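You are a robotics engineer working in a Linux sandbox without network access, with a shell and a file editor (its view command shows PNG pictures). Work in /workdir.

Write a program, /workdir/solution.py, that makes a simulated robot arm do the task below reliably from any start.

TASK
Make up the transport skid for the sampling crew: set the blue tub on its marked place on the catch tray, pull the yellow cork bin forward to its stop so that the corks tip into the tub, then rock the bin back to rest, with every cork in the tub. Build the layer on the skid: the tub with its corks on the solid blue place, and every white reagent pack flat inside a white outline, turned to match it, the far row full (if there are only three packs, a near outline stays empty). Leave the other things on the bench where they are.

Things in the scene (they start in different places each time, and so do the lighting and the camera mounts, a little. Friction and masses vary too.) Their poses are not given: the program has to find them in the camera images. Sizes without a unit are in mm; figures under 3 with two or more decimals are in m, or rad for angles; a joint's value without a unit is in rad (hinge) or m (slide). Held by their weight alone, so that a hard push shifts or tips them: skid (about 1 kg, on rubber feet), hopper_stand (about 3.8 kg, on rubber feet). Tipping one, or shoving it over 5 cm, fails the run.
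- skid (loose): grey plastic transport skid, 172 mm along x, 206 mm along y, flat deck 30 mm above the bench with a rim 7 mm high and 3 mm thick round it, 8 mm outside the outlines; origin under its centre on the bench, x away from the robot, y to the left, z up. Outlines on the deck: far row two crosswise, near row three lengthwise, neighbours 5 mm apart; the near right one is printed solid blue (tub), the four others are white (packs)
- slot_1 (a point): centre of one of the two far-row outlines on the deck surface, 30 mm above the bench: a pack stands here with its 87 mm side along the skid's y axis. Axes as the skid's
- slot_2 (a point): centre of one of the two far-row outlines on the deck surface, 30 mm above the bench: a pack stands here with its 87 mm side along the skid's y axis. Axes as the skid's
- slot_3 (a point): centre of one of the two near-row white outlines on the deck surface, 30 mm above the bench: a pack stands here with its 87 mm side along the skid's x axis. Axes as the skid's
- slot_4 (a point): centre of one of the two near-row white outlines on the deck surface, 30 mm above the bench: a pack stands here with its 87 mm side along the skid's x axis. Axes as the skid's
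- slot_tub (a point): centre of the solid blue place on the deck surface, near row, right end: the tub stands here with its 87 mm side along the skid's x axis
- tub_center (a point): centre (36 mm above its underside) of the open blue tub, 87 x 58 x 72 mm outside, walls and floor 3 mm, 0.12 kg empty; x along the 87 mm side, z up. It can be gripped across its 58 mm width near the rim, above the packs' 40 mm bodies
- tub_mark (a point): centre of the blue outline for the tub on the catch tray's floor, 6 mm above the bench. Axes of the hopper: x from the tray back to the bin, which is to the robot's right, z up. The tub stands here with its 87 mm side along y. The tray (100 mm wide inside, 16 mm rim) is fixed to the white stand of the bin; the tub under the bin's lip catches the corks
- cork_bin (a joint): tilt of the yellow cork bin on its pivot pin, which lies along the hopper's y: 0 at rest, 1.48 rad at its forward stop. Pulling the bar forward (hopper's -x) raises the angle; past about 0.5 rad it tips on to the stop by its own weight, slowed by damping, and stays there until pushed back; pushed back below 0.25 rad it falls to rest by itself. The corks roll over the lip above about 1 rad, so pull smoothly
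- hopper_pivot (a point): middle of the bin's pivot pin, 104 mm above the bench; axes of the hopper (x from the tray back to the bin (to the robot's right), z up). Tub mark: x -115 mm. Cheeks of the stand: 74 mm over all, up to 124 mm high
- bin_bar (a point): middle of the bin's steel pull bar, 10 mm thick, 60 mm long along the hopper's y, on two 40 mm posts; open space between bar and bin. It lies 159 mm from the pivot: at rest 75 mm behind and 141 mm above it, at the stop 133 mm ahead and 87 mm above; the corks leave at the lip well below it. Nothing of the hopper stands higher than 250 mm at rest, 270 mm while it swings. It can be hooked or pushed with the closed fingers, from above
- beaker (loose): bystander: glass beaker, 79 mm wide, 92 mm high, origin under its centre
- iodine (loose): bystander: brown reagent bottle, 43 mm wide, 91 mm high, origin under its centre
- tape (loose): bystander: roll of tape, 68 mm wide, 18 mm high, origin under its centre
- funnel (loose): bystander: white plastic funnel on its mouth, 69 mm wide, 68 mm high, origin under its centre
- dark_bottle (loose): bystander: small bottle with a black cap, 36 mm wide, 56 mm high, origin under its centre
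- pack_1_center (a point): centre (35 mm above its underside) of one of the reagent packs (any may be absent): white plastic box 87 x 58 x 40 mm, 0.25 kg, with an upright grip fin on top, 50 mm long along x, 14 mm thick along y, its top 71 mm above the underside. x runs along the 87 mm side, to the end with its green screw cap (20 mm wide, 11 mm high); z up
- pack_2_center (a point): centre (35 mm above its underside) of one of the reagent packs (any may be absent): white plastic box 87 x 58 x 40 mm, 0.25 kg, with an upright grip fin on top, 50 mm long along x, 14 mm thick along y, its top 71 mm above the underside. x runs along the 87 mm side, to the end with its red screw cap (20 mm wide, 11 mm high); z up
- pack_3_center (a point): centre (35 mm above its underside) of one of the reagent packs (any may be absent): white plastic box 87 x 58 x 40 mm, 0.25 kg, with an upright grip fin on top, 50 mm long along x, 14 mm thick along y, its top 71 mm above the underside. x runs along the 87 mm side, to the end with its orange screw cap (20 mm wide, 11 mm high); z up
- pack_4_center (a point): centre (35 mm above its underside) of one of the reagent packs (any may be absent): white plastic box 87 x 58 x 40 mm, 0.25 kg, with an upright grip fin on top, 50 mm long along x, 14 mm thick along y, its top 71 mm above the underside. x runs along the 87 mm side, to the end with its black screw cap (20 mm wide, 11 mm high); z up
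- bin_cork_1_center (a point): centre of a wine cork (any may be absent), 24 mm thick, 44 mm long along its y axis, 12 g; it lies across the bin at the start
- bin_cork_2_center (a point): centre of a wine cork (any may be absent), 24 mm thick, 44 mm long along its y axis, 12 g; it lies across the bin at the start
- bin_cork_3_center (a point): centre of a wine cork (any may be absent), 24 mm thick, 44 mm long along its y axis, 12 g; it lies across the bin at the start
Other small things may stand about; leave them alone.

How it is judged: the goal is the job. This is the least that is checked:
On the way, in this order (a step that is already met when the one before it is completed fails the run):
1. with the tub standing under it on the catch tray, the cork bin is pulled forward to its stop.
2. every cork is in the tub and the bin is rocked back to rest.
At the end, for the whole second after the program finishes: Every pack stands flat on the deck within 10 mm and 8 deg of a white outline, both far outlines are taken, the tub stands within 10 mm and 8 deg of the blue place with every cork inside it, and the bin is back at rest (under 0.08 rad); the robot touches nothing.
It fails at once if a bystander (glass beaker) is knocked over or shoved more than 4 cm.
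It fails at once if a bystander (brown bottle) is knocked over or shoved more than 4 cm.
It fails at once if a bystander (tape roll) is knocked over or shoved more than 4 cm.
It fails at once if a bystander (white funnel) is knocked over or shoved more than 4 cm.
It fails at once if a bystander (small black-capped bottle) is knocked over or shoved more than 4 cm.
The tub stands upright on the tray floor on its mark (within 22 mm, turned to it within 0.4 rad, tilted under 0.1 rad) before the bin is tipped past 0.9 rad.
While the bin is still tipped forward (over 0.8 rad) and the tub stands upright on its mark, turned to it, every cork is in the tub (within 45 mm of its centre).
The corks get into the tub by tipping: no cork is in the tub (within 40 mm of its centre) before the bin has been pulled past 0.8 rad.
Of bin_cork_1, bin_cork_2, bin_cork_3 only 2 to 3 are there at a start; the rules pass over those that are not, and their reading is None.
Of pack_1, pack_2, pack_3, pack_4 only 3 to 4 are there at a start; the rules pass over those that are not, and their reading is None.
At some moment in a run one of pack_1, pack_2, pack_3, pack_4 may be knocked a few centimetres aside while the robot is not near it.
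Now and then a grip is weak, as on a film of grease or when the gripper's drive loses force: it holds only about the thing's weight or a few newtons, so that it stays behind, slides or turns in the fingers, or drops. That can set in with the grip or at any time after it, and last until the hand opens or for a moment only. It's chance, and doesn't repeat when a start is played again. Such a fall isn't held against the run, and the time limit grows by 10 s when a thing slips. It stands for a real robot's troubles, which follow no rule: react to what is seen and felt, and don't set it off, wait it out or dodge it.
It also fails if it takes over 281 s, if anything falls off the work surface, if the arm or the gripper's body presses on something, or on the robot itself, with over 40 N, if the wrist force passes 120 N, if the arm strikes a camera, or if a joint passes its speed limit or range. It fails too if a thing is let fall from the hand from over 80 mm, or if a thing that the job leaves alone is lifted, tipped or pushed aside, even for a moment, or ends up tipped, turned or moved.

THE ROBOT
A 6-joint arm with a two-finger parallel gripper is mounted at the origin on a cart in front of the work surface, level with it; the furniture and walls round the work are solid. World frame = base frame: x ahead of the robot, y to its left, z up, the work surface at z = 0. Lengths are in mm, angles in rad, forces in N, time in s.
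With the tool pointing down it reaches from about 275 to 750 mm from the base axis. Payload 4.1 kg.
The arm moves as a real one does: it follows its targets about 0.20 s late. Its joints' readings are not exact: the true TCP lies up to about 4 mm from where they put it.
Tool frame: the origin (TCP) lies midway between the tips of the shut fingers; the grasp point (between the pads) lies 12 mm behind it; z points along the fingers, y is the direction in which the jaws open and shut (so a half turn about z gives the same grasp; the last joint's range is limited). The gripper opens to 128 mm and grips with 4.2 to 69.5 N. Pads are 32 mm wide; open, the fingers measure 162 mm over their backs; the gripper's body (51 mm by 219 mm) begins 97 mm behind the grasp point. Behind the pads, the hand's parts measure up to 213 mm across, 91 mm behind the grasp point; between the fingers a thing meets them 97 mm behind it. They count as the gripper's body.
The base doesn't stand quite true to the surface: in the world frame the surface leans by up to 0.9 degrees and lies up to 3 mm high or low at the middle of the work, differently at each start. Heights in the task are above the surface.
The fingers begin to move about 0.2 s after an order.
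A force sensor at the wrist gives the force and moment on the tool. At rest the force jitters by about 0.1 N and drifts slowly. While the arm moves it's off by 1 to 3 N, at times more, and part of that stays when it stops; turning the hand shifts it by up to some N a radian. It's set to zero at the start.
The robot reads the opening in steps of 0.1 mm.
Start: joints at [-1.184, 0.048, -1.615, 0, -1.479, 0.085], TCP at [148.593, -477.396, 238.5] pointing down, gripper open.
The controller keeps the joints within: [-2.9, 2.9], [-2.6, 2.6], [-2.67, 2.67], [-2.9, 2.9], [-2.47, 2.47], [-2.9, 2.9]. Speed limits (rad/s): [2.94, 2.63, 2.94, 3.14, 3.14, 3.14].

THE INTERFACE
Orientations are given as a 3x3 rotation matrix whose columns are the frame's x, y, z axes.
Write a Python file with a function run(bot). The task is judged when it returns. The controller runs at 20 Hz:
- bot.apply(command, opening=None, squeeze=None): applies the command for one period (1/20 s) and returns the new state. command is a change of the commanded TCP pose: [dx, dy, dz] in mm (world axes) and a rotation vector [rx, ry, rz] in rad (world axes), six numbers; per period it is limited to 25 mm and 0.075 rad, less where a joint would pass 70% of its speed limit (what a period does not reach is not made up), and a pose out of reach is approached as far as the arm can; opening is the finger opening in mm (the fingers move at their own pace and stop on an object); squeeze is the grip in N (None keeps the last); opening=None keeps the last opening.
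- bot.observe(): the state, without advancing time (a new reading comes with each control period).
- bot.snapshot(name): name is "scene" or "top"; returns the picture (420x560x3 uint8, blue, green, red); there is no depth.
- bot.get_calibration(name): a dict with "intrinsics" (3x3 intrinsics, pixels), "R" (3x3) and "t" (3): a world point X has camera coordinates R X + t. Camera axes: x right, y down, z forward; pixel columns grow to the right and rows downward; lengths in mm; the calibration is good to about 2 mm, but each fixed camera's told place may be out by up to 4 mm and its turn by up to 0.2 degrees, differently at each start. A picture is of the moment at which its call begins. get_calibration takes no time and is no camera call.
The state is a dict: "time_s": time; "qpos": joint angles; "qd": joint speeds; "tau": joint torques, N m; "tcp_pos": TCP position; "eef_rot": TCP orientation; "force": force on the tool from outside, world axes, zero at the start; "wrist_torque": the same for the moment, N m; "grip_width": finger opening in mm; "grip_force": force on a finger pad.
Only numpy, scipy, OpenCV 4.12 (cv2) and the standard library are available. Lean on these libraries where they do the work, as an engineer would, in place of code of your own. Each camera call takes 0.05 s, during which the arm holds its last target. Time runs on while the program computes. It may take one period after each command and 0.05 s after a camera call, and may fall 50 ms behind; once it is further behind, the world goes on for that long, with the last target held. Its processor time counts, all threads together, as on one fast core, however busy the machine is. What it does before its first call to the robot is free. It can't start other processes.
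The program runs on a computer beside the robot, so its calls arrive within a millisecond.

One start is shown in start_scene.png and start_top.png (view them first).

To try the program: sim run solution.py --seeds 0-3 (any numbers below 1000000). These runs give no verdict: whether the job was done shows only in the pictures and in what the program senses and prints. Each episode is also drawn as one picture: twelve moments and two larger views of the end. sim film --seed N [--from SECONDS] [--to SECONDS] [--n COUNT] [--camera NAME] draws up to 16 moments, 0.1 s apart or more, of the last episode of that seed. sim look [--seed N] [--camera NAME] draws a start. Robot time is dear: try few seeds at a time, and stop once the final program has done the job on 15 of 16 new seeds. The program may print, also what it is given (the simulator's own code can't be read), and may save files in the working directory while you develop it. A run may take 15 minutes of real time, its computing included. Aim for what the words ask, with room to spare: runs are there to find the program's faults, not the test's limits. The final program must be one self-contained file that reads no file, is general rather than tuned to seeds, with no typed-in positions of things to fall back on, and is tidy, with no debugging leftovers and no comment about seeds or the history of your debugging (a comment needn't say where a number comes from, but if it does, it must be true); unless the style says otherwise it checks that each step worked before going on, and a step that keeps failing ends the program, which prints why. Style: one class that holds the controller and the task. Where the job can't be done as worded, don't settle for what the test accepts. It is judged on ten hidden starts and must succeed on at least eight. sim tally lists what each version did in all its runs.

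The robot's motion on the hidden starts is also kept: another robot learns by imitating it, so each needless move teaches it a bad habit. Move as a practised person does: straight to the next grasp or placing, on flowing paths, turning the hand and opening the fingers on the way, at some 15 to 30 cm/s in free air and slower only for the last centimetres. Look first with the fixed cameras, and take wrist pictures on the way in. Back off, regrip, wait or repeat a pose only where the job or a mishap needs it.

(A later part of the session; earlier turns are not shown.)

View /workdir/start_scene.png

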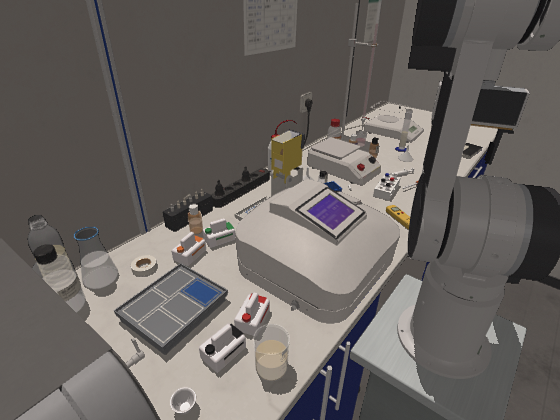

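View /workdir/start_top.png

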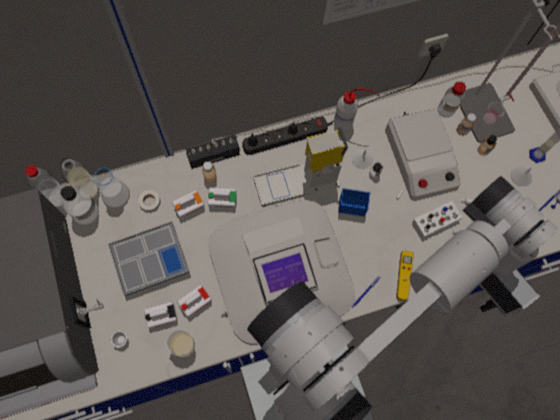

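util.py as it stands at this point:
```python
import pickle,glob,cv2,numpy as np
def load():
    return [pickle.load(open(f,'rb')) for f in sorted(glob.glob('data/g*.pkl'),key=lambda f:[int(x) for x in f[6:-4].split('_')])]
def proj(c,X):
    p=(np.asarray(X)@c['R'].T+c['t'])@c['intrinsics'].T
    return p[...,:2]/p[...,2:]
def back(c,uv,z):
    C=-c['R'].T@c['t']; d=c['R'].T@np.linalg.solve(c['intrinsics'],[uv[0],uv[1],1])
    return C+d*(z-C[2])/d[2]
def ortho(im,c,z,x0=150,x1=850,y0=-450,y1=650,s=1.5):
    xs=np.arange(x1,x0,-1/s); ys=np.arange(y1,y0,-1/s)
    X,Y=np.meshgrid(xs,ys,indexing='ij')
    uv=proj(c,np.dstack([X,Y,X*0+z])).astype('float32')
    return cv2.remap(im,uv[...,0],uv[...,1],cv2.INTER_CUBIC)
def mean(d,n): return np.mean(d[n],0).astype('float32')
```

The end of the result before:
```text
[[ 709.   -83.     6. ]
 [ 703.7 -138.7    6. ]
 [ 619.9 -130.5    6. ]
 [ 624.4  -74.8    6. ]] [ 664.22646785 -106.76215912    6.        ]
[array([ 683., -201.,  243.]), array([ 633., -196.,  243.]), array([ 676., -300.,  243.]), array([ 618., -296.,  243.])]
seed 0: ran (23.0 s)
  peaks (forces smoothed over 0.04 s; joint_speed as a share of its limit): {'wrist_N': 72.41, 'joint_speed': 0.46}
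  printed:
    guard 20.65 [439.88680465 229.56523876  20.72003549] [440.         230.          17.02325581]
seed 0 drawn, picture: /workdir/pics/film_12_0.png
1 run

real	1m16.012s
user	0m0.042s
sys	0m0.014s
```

View /workdir/pics/film_12_0.png

```bash
cd /workdir; python3 -c "
from util import *
np.set_printoptions(precision=1,suppress=True,linewidth=200)
log,pics=pickle.load(open('ex1.pkl','rb'))
for i,(p,s) in enumerate(log):
  t=s['time_s']
  if (t<8 and i%2==0) or t>19: print('%.2f'%t,p,s['tcp_pos'],s['force'],s['grip_width'])
print([ (round(s['time_s'],2),round(s['grip_width'],1)) for p,s in log if 12<s['time_s']<15])
print(pics.keys())
cv2.imwrite('pics/m0.png',cv2.resize(np.vstack([np.hstack([pics[k][1] for k in ks]) for ks in (('open','shut'),('side','p5'))]),None,fx=1.7,fy=1.7,interpolation=cv2.INTER_CUBIC))
ks=['bar','pull0.2','pull0.4','pull0.8','p1','p2']
ims=[cv2.resize(pics[k][1][100:225,215:325],None,fx=5,fy=5,interpolation=cv2.INTER_CUBIC) for k in ks]
cv2.imwrite('pics/m1.png',np.vstack([np.hstack(ims[:3]),np.hstack(ims[3:])]))
"
```

View /workdir/pics/m0.png

View /workdir/pics/m1.png

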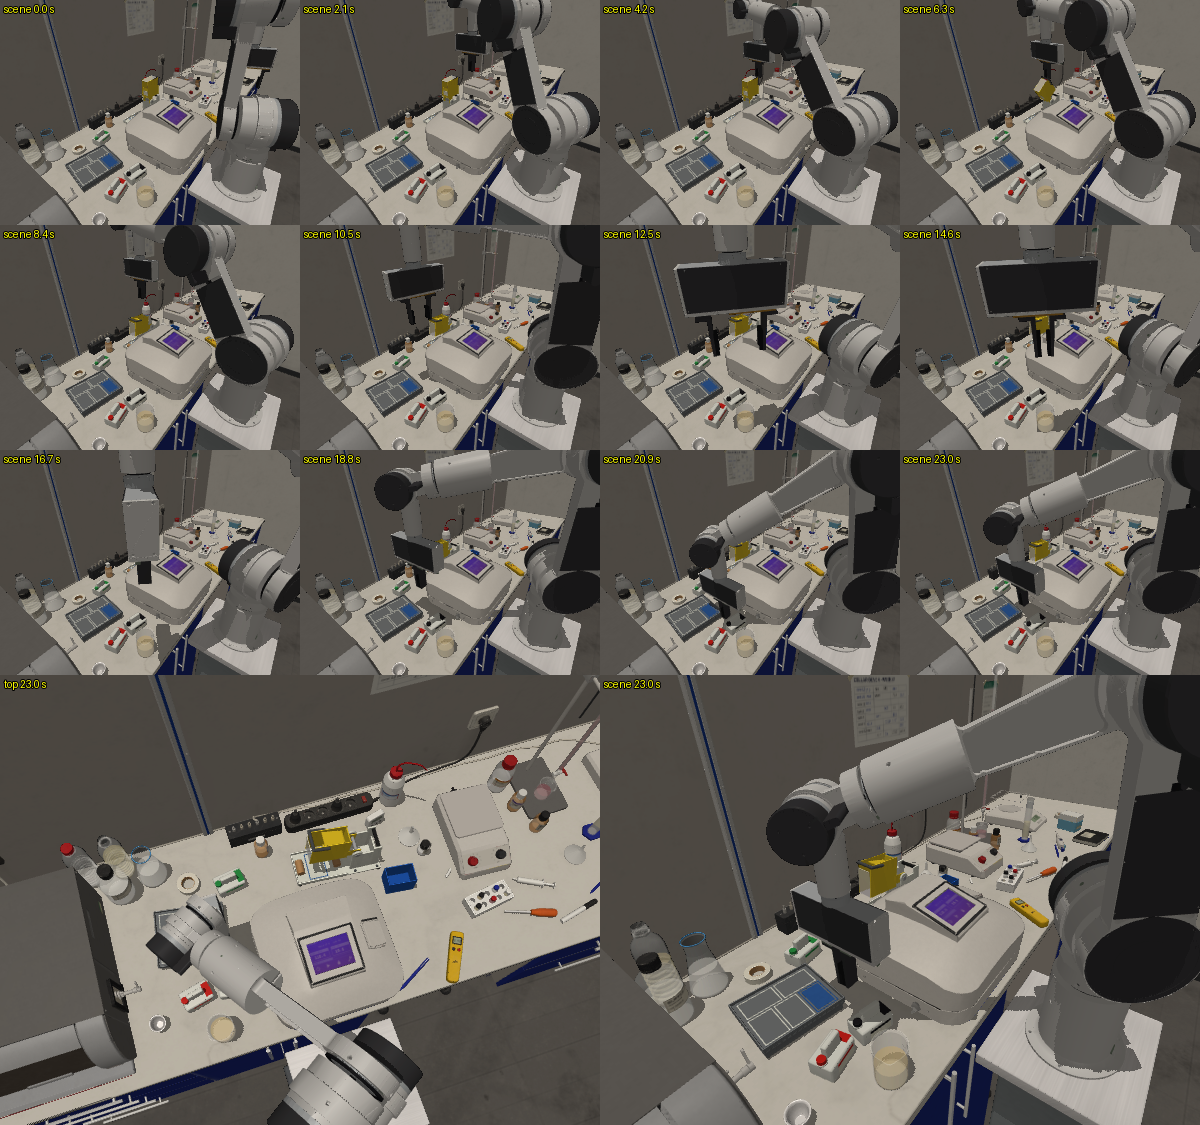

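```text
0.05 [ 149.  -476.8  238. ] [ 148.4 -476.9  238. ] [-0.  -0.   0.1] 128.472
0.15 [ 153.2 -475.5  238.5] [ 148.5 -476.9  238. ] [-0.2  0.1 -0. ] 128.472
0.25 [ 161.3 -473.2  239.4] [ 150.2 -476.5  238.1] [-0.5 -0.1 -0.2] 123.914
0.35 [ 172.9 -469.8  240.7] [ 155.3 -475.1  239. ] [-0.6  0.7  0.3] 105.57600000000001
0.45 [ 187.8 -465.5  242.4] [ 164.4 -472.8  240.6] [-0.3 -0.   0.5] 84.694
0.55 [ 205.5 -460.3  244.4] [ 176.7 -469.4  242.3] [-0.6  0.1 -0.8] 63.49399999999999
0.65 [ 225.8 -454.4  246.7] [ 191.9 -465.   244. ] [-0.7  0.7 -0. ] 42.294
0.75 [ 248.3 -447.9  249.3] [ 209.8 -459.8  246. ] [-1.5 -0.7  0.5] 21.094
0.85 [ 272.6 -440.8  252. ] [ 230.2 -453.9  248.4] [-0.2 -0.9  0.1] 3.7100000000000004
0.95 [ 298.4 -433.3  254.9] [ 252.8 -447.4  251. ] [-0.8 -0.8 -0.6] 0.424
1.05 [ 325.5 -425.5  258. ] [ 277.2 -440.3  253.9] [-0.3  0.1  0.2] 0.424
1.15 [ 353.4 -417.4  261.2] [ 303.1 -432.8  256.9] [ 0.3  0.  -0. ] 0.424
1.25 [ 381.7 -409.1  264.4] [ 330.1 -424.9  260. ] [-0.4  0.1 -0. ] 0.424
1.35 [ 410.3 -400.9  267.6] [ 357.9 -416.8  263.2] [-0.5  0.8 -1.2] 0.424
1.45 [ 438.7 -392.6  270.8] [ 386.2 -408.5  266.4] [-0.1 -0.9 -0.1] 0.424
1.55 [ 466.6 -384.5  274. ] [ 414.6 -400.2  269.7] [-0.1  0.6  0.2] 0.424
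1.65 [ 493.6 -376.7  277. ] [ 442.8 -391.9  272.8] [0.3 0.6 0.8] 0.424
1.75 [ 519.4 -369.1  280. ] [ 470.5 -383.7  276. ] [ 0.1  0.7 -0.3] 0.424
1.85 [ 543.8 -362.1  282.7] [ 497.3 -375.8  278.9] [ 0.8 -0.2 -0.4] 0.424
1.95 [ 566.2 -355.6  285.2] [ 523.  -368.3  281.8] [ 1.4 -0.  -0.5] 0.424
2.05 [ 586.5 -349.7  287.5] [ 547.  -361.2  284.4] [1.3 0.2 0.1] 0.424
2.15 [ 604.2 -344.5  289.5] [ 569.2 -354.6  286.8] [-0.1  0.5 -0.4] 0.424
2.25 [ 619.1 -340.2  291.2] [ 589.2 -348.8  288.9] [0.8 0.  0.6] 0.424
2.35 [ 630.7 -336.8  292.5] [ 606.6 -343.7  290.6] [ 0.6  0.1 -0.3] 0.424
2.45 [ 638.8 -334.5  293.5] [ 621.1 -339.4  291.9] [ 0.5  0.6 -0.2] 0.424
2.55 [ 643.1 -333.2  293.9] [ 632.4 -336.2  292.7] [ 0.6  0.1 -0. ] 0.424
2.65 [ 643.6 -333.1  293.6] [ 640.1 -334.   293. ] [0.9 0.1 0.1] 0.424
2.75 [ 643.6 -333.1  290.6] [ 643.8 -333.1  292.9] [ 0.7  0.3 -0.2] 0.424
2.85 [ 643.6 -333.1  285.3] [ 643.7 -333.   292.1] [ 0.1 -0.3  0.3] 0.424
2.95 [ 643.6 -333.1  278.2] [ 643.5 -333.   289.8] [0.4 0.  0.5] 0.424
3.05 [ 643.6 -333.1  270. ] [ 643.5 -333.   284.9] [ 0.2 -0.4  0.7] 0.424
3.15 [ 643.6 -333.1  261.3] [ 643.5 -333.   277.8] [0.4 0.  0. ] 0.424
3.25 [ 643.6 -333.1  252.8] [ 643.4 -333.1  269.1] [ 0.3 -0.2  0.3] 0.424
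3.35 [ 643.6 -333.1  245.1] [ 643.4 -333.2  260.3] [ 0.  -0.6  0.1] 0.424
3.45 [ 643.6 -333.1  238.8] [ 643.4 -333.3  252. ] [ 0.  -0.   0.3] 0.424
3.55 [ 643.6 -333.1  234.6] [ 643.4 -333.4  244.9] [ 0.4 -0.4 -0.5] 0.424
3.65 [ 643.6 -333.1  233. ] [ 643.4 -333.4  239.2] [-0.  -0.1 -0.5] 0.424
3.75 [ 643.6 -333.1  233. ] [ 643.4 -333.4  235.6] [ 0.2  0.  -0.5] 0.424
3.85 [ 643.6 -333.1  233. ] [ 643.6 -333.5  234.3] [ 0.3 -0.1 -0.1] 0.424
3.95 [ 643.6 -333.1  233. ] [ 644.  -333.7  234.2] [ 0.2  0.  -0. ] 0.424
4.15 [ 644.  -329.1  233. ] [ 644.  -333.7  233.8] [0.2 0.  0. ] 0.424
4.25 [ 644.3 -325.1  233. ] [ 643.8 -332.9  233.4] [ 0.3 -0.6  0.2] 0.424
4.35 [ 644.7 -321.1  233. ] [ 643.8 -329.6  233.2] [ 0.2 -0.5 -0.4] 0.424
4.45 [ 645.  -317.1  233. ] [ 644.2 -325.3  233.4] [ 0.4  0.2 -0.4] 0.424
4.55 [ 645.6 -311.2  235.6] [ 644.8 -320.9  233.9] [ 0.6  0.2 -0.3] 0.424
4.65 [ 646.1 -305.4  238.5] [ 645.2 -316.4  234.8] [ 0.2 -2.1  1. ] 0.424
4.75 [ 646.6 -299.6  241.3] [ 646.  -311.1  237. ] [-0.8 -2.1  1.1] 0.424
4.85 [ 647.2 -293.6  243.8] [ 646.5 -305.3  239.8] [-0.6 -1.6  0.1] 0.424
4.95 [ 647.7 -287.6  246. ] [ 647.1 -299.3  242.4] [-0.3 -0.8  0. ] 0.424
5.15 [ 648.3 -281.5  248. ] [ 648.  -289.5  246.4] [-0.4 -0.6 -0.6] 0.424
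5.25 [ 648.8 -275.3  249.8] [ 648.2 -286.2  247.3] [ 0.1 -1.7  0.4] 0.424
5.35 [ 649.4 -269.1  251.3] [ 648.6 -281.2  248.4] [ 0.4 -1.   0.9] 0.424
5.45 [ 649.9 -262.8  252.6] [ 649.1 -275.   250.1] [ 0.1 -0.8 -0.1] 0.424
5.55 [ 650.5 -256.5  253.6] [ 649.6 -268.5  251.9] [ 0.2 -0.3  0.3] 0.424
5.75 [ 651.1 -250.2  254.3] [ 650.4 -258.   254.3] [ 0.4 -0.3  0.1] 0.424
5.85 [ 651.6 -243.9  254.8] [ 650.7 -254.7  254.5] [ 0.3 -0.7  0.1] 0.424
5.95 [ 652.2 -237.5  255.1] [ 651.2 -249.7  254.5] [ 0.8 -0.6  0.4] 0.424
6.05 [ 652.8 -231.2  255.1] [ 651.7 -243.4  254.8] [ 0.2 -0.4  0. ] 0.424
6.15 [ 653.4 -224.9  254.8] [ 652.3 -236.9  255.4] [ 0.1 -0.2  0.1] 0.424
6.35 [ 653.9 -218.6  254.3] [ 653.3 -226.5  255.7] [0.1 0.  0.3] 0.424
6.45 [ 654.5 -212.4  253.5] [ 653.9 -223.2  255.3] [ 0.2 -0.2  0. ] 0.424
6.55 [ 655.  -206.2  252.5] [ 654.3 -218.2  254.3] [-0.3 -0.7 -0.2] 0.424
6.65 [ 655.6 -200.1  251.3] [ 654.7 -211.9  253.4] [ 0.6 -0.2 -0.1] 0.424
6.75 [ 656.1 -194.   249.8] [ 655.2 -205.6  252.6] [ 0.3 -0.2  0.2] 0.424
6.95 [ 656.7 -188.   248. ] [ 656.  -195.5  250.8] [-0.   0.1  0.3] 0.424
7.05 [ 657.2 -182.1  246. ] [ 656.7 -192.5  249.9] [ 0.3 -0.7  0.4] 0.424
7.15 [ 657.2 -182.1  257.9] [ 657.  -187.7  248.1] [0.7 0.3 0.1] 0.424
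7.25 [ 657.2 -182.1  282.4] [ 655.5 -183.6  250.1] [ 0.1  0.5 -2.4] 0.424
7.35 [ 657.2 -182.1  302.7] [ 654.5 -182.1  264.4] [ 0.5  0.1 -0.8] 0.424
7.55 [ 657.2 -182.1  306. ] [ 660.6 -183.3  303.1] [1.  0.1 1.8] 0.424
7.65 [ 657.2 -182.1  306. ] [ 659.8 -183.1  306.6] [ 0.2 -0.2  0.7] 0.424
7.75 [ 657.2 -182.1  306. ] [ 657.1 -182.5  304.8] [-0.1  0.1 -0.3] 0.424
7.85 [ 657.2 -182.1  306. ] [ 656.2 -182.3  304.4] [ 0.3 -0.  -0.1] 0.424
7.95 [ 657.2 -182.1  306. ] [ 656.5 -182.4  305.2] [0.2 0.1 0. ] 0.424
19.05 [440.  230.  198.6] [440.  230.  201.3] [-0.3 -1.4  0.1] 0.424
19.10 [440.  230.  194.4] [440.1 230.  201.3] [-0.5 -1.4  0.1] 0.424
19.15 [440. 230. 188.] [440.6 230.2 201. ] [-0.6 -1.5  0.5] 0.424
19.20 [440.  230.  179.4] [441.3 230.5 199.9] [-0.7 -1.3  1.3] 0.424
19.25 [440.  230.  169.2] [442.  230.9 197.1] [-1.1 -1.2  1.4] 0.424
19.30 [440.  230.  157.5] [442.3 231.  192.1] [-1.  -1.1  1.5] 0.424
19.35 [440.  230.  144.7] [442.2 231.  184.8] [-0.3 -1.6  0.2] 0.424
19.40 [440.  230.  131.1] [441.8 230.7 175.5] [-0.5 -1.6 -0.2] 0.424
19.45 [440.  230.  117.1] [441.4 230.4 164.8] [-1.1 -0.6  0.8] 0.424
19.50 [440.  230.  102.9] [441.1 230.2 152.9] [-0.4 -1.1  0.7] 0.424
19.55 [440.  230.   88.9] [440.9 230.1 140.2] [-0.5 -1.5 -0.2] 0.424
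19.60 [440.  230.   75.3] [440.7 229.9 126.9] [ 0.1 -0.8 -0.4] 0.424
19.65 [440.  230.   62.5] [440.5 229.8 113.1] [-0.4 -0.5  0.3] 0.424
19.70 [440.  230.   50.8] [440.2 229.6  99.3] [-0.4 -1.5 -0.6] 0.424
19.75 [440.  230.   40.6] [439.9 229.4  85.6] [-1.2 -1.5  0.1] 0.424
19.80 [440. 230.  32.] [439.4 229.1  72.5] [-1.  -0.8 -0.5] 0.424
19.85 [440.  230.   25.6] [439.  228.8  60.1] [-1.  -1.8 -1.3] 0.424
19.90 [440.  230.   21.4] [438.5 228.5  48.9] [-1.7 -1.7 -0.6] 0.424
19.95 [440. 230.  20.] [438.5 228.3  41. ] [-32.   -7.3 190.5] 0.424
20.00 [440. 230.  20.] [438.4 228.5  34.1] [-14.1  -3.5  21.9] 0.424
20.05 [440. 230.  20.] [438.5 228.7  27.8] [-7.5 -0.1  9.5] 0.424
20.10 [440. 230.  20.] [437.7 228.2  23.1] [ 0.3 -1.1 -0.1] 0.424
20.15 [440. 230.  20.] [437.2 227.9  20.2] [-0.3 -1.7 -0.3] 0.424
20.20 [440. 230.  20.] [437.4 228.   19.3] [-0.7 -1.5 -0.4] 0.424
20.25 [440. 230.  20.] [438.  228.4  19.5] [-3.1 -2.4 -1.7] 0.424
20.30 [440. 230.  20.] [438.2 228.6  19.9] [-4.2 -2.2 -2.3] 0.424
20.35 [440. 230.  20.] [438.5 228.8  20.3] [-4.7 -2.8 -2.4] 0.424
20.50 [440.  230.   19.3] [439.4 229.3  20.8] [-4.8 -3.4 -2.3] 0.424
20.55 [440.  230.   18.5] [439.6 229.4  20.9] [-4.9 -3.7 -2.2] 0.424
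20.60 [440.  230.   17.8] [439.8 229.6  20.8] [-5.  -4.3 -1.4] 0.424
20.65 [440. 230.  17.] [439.9 229.6  20.7] [-6.7 -4.6  1.8] 0.424
20.70 [439.9 229.6  20.7] [439.9 229.6  20.5] [-8.4 -4.   6.4] 0.424
20.75 [439.9 229.6  20.7] [439.9 229.6  20.2] [-8.8 -2.1  7.1] 0.424
20.80 [439.9 229.6  20.7] [439.9 229.6  20.2] [-8.8 -2.2  5.9] 0.424
20.85 [439.9 229.6  20.7] [439.9 229.6  20.4] [-7.  -2.4  0.6] 0.424
20.90 [439.9 229.6  20.7] [440.1 229.7  20.7] [-4.4 -2.6 -2.6] 0.424
20.95 [439.9 229.6  20.7] [440.3 229.8  20.9] [-4.3 -2.  -2.4] 0.424
21.00 [439.9 229.6  20.7] [440.3 229.8  21.1] [-4.1 -1.5 -2.4] 0.424
21.05 [439.9 229.6  20.7] [440.3 229.8  21.3] [-3.7 -1.1 -2.3] 0.424
21.10 [439.9 229.6  20.7] [440.3 229.7  21.3] [-3.5 -0.7 -1.9] 0.424
21.15 [439.9 229.6  20.7] [440.3 229.7  21.4] [-3.3 -0.4 -2.2] 0.424
21.20 [439.9 229.6  20.7] [440.3 229.7  21.4] [-3.4 -0.2 -2.1] 0.424
21.25 [439.9 229.6  20.7] [440.3 229.6  21.4] [-3.4  0.1 -2. ] 0.424
21.30 [439.9 229.6  20.7] [440.3 229.6  21.4] [-3.4  0.5 -1.8] 0.424
21.35 [439.9 229.6  24.1] [440.3 229.6  21.5] [-3.4  0.4 -1.6] 0.424
21.40 [439.9 229.6  33.1] [440.3 229.4  21.5] [-2.   0.2 -1.1] 0.424
21.45 [439.9 229.7  45.8] [440.  228.9  22.3] [-0.2 -1.1 -0.9] 0.424
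21.50 [439.9 229.8  60.4] [439.  228.   24.9] [-0.4 -1.1 -2. ] 0.424
21.55 [440.  229.9  74.9] [437.9 227.3  30.4] [-1.7 -0.8 -1.7] 0.424
21.60 [440.  229.9  87.6] [437.6 227.1  39.3] [-0.6 -1.  -1.5] 0.424
21.65 [440.  230.   96.6] [438.1 227.5  51. ] [-0.9 -0.3 -0.9] 0.424
21.70 [440. 230. 100.] [439.5 228.3  64.4] [-1.1 -1.6  0. ] 0.424
[(12.05, 100.0), (12.1, 100.0), (12.15, 100.0), (12.2, 100.0), (12.25, 100.0), (12.3, 100.0), (12.35, 100.0), (12.4, 100.0), (12.45, 100.0), (12.5, 100.0), (12.55, 100.0), (12.6, 100.0), (12.65, 100.0), (12.7, 100.0), (12.75, 100.0), (12.8, 100.0), (12.85, 100.0), (12.9, 100.0), (12.95, 100.0), (13.0, 100.0), (13.15, 100.0), (13.2, 100.0), (13.25, 100.0), (13.3, 100.0), (13.35, 95.4), (13.4, 86.9), (13.45, 77.1), (13.5, 66.7), (13.55, 56.2), (13.6, 45.6), (13.65, 35.0), (13.7, 24.4), (13.75, 17.6), (13.8, 15.3), (13.85, 14.4), (13.9, 14.2), (13.95, 14.1), (14.0, 14.0), (14.05, 14.0), (14.1, 14.0), (14.15, 14.0), (14.2, 14.0), (14.25, 14.0), (14.3, 14.0), (14.35, 14.0), (14.5, 14.0), (14.55, 14.0), (14.6, 14.0), (14.65, 14.0), (14.7, 14.0), (14.75, 14.0), (14.8, 14.0), (14.85, 14.0), (14.9, 14.0), (14.95, 14.0)]
dict_keys(['bar', 'pull0.2', 'pull0.4', 'pull0.6', 'pull0.8', 'p1', 'p2', 'p3', 'open', 'shut', 'side', 'p4', 'p5'])
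```

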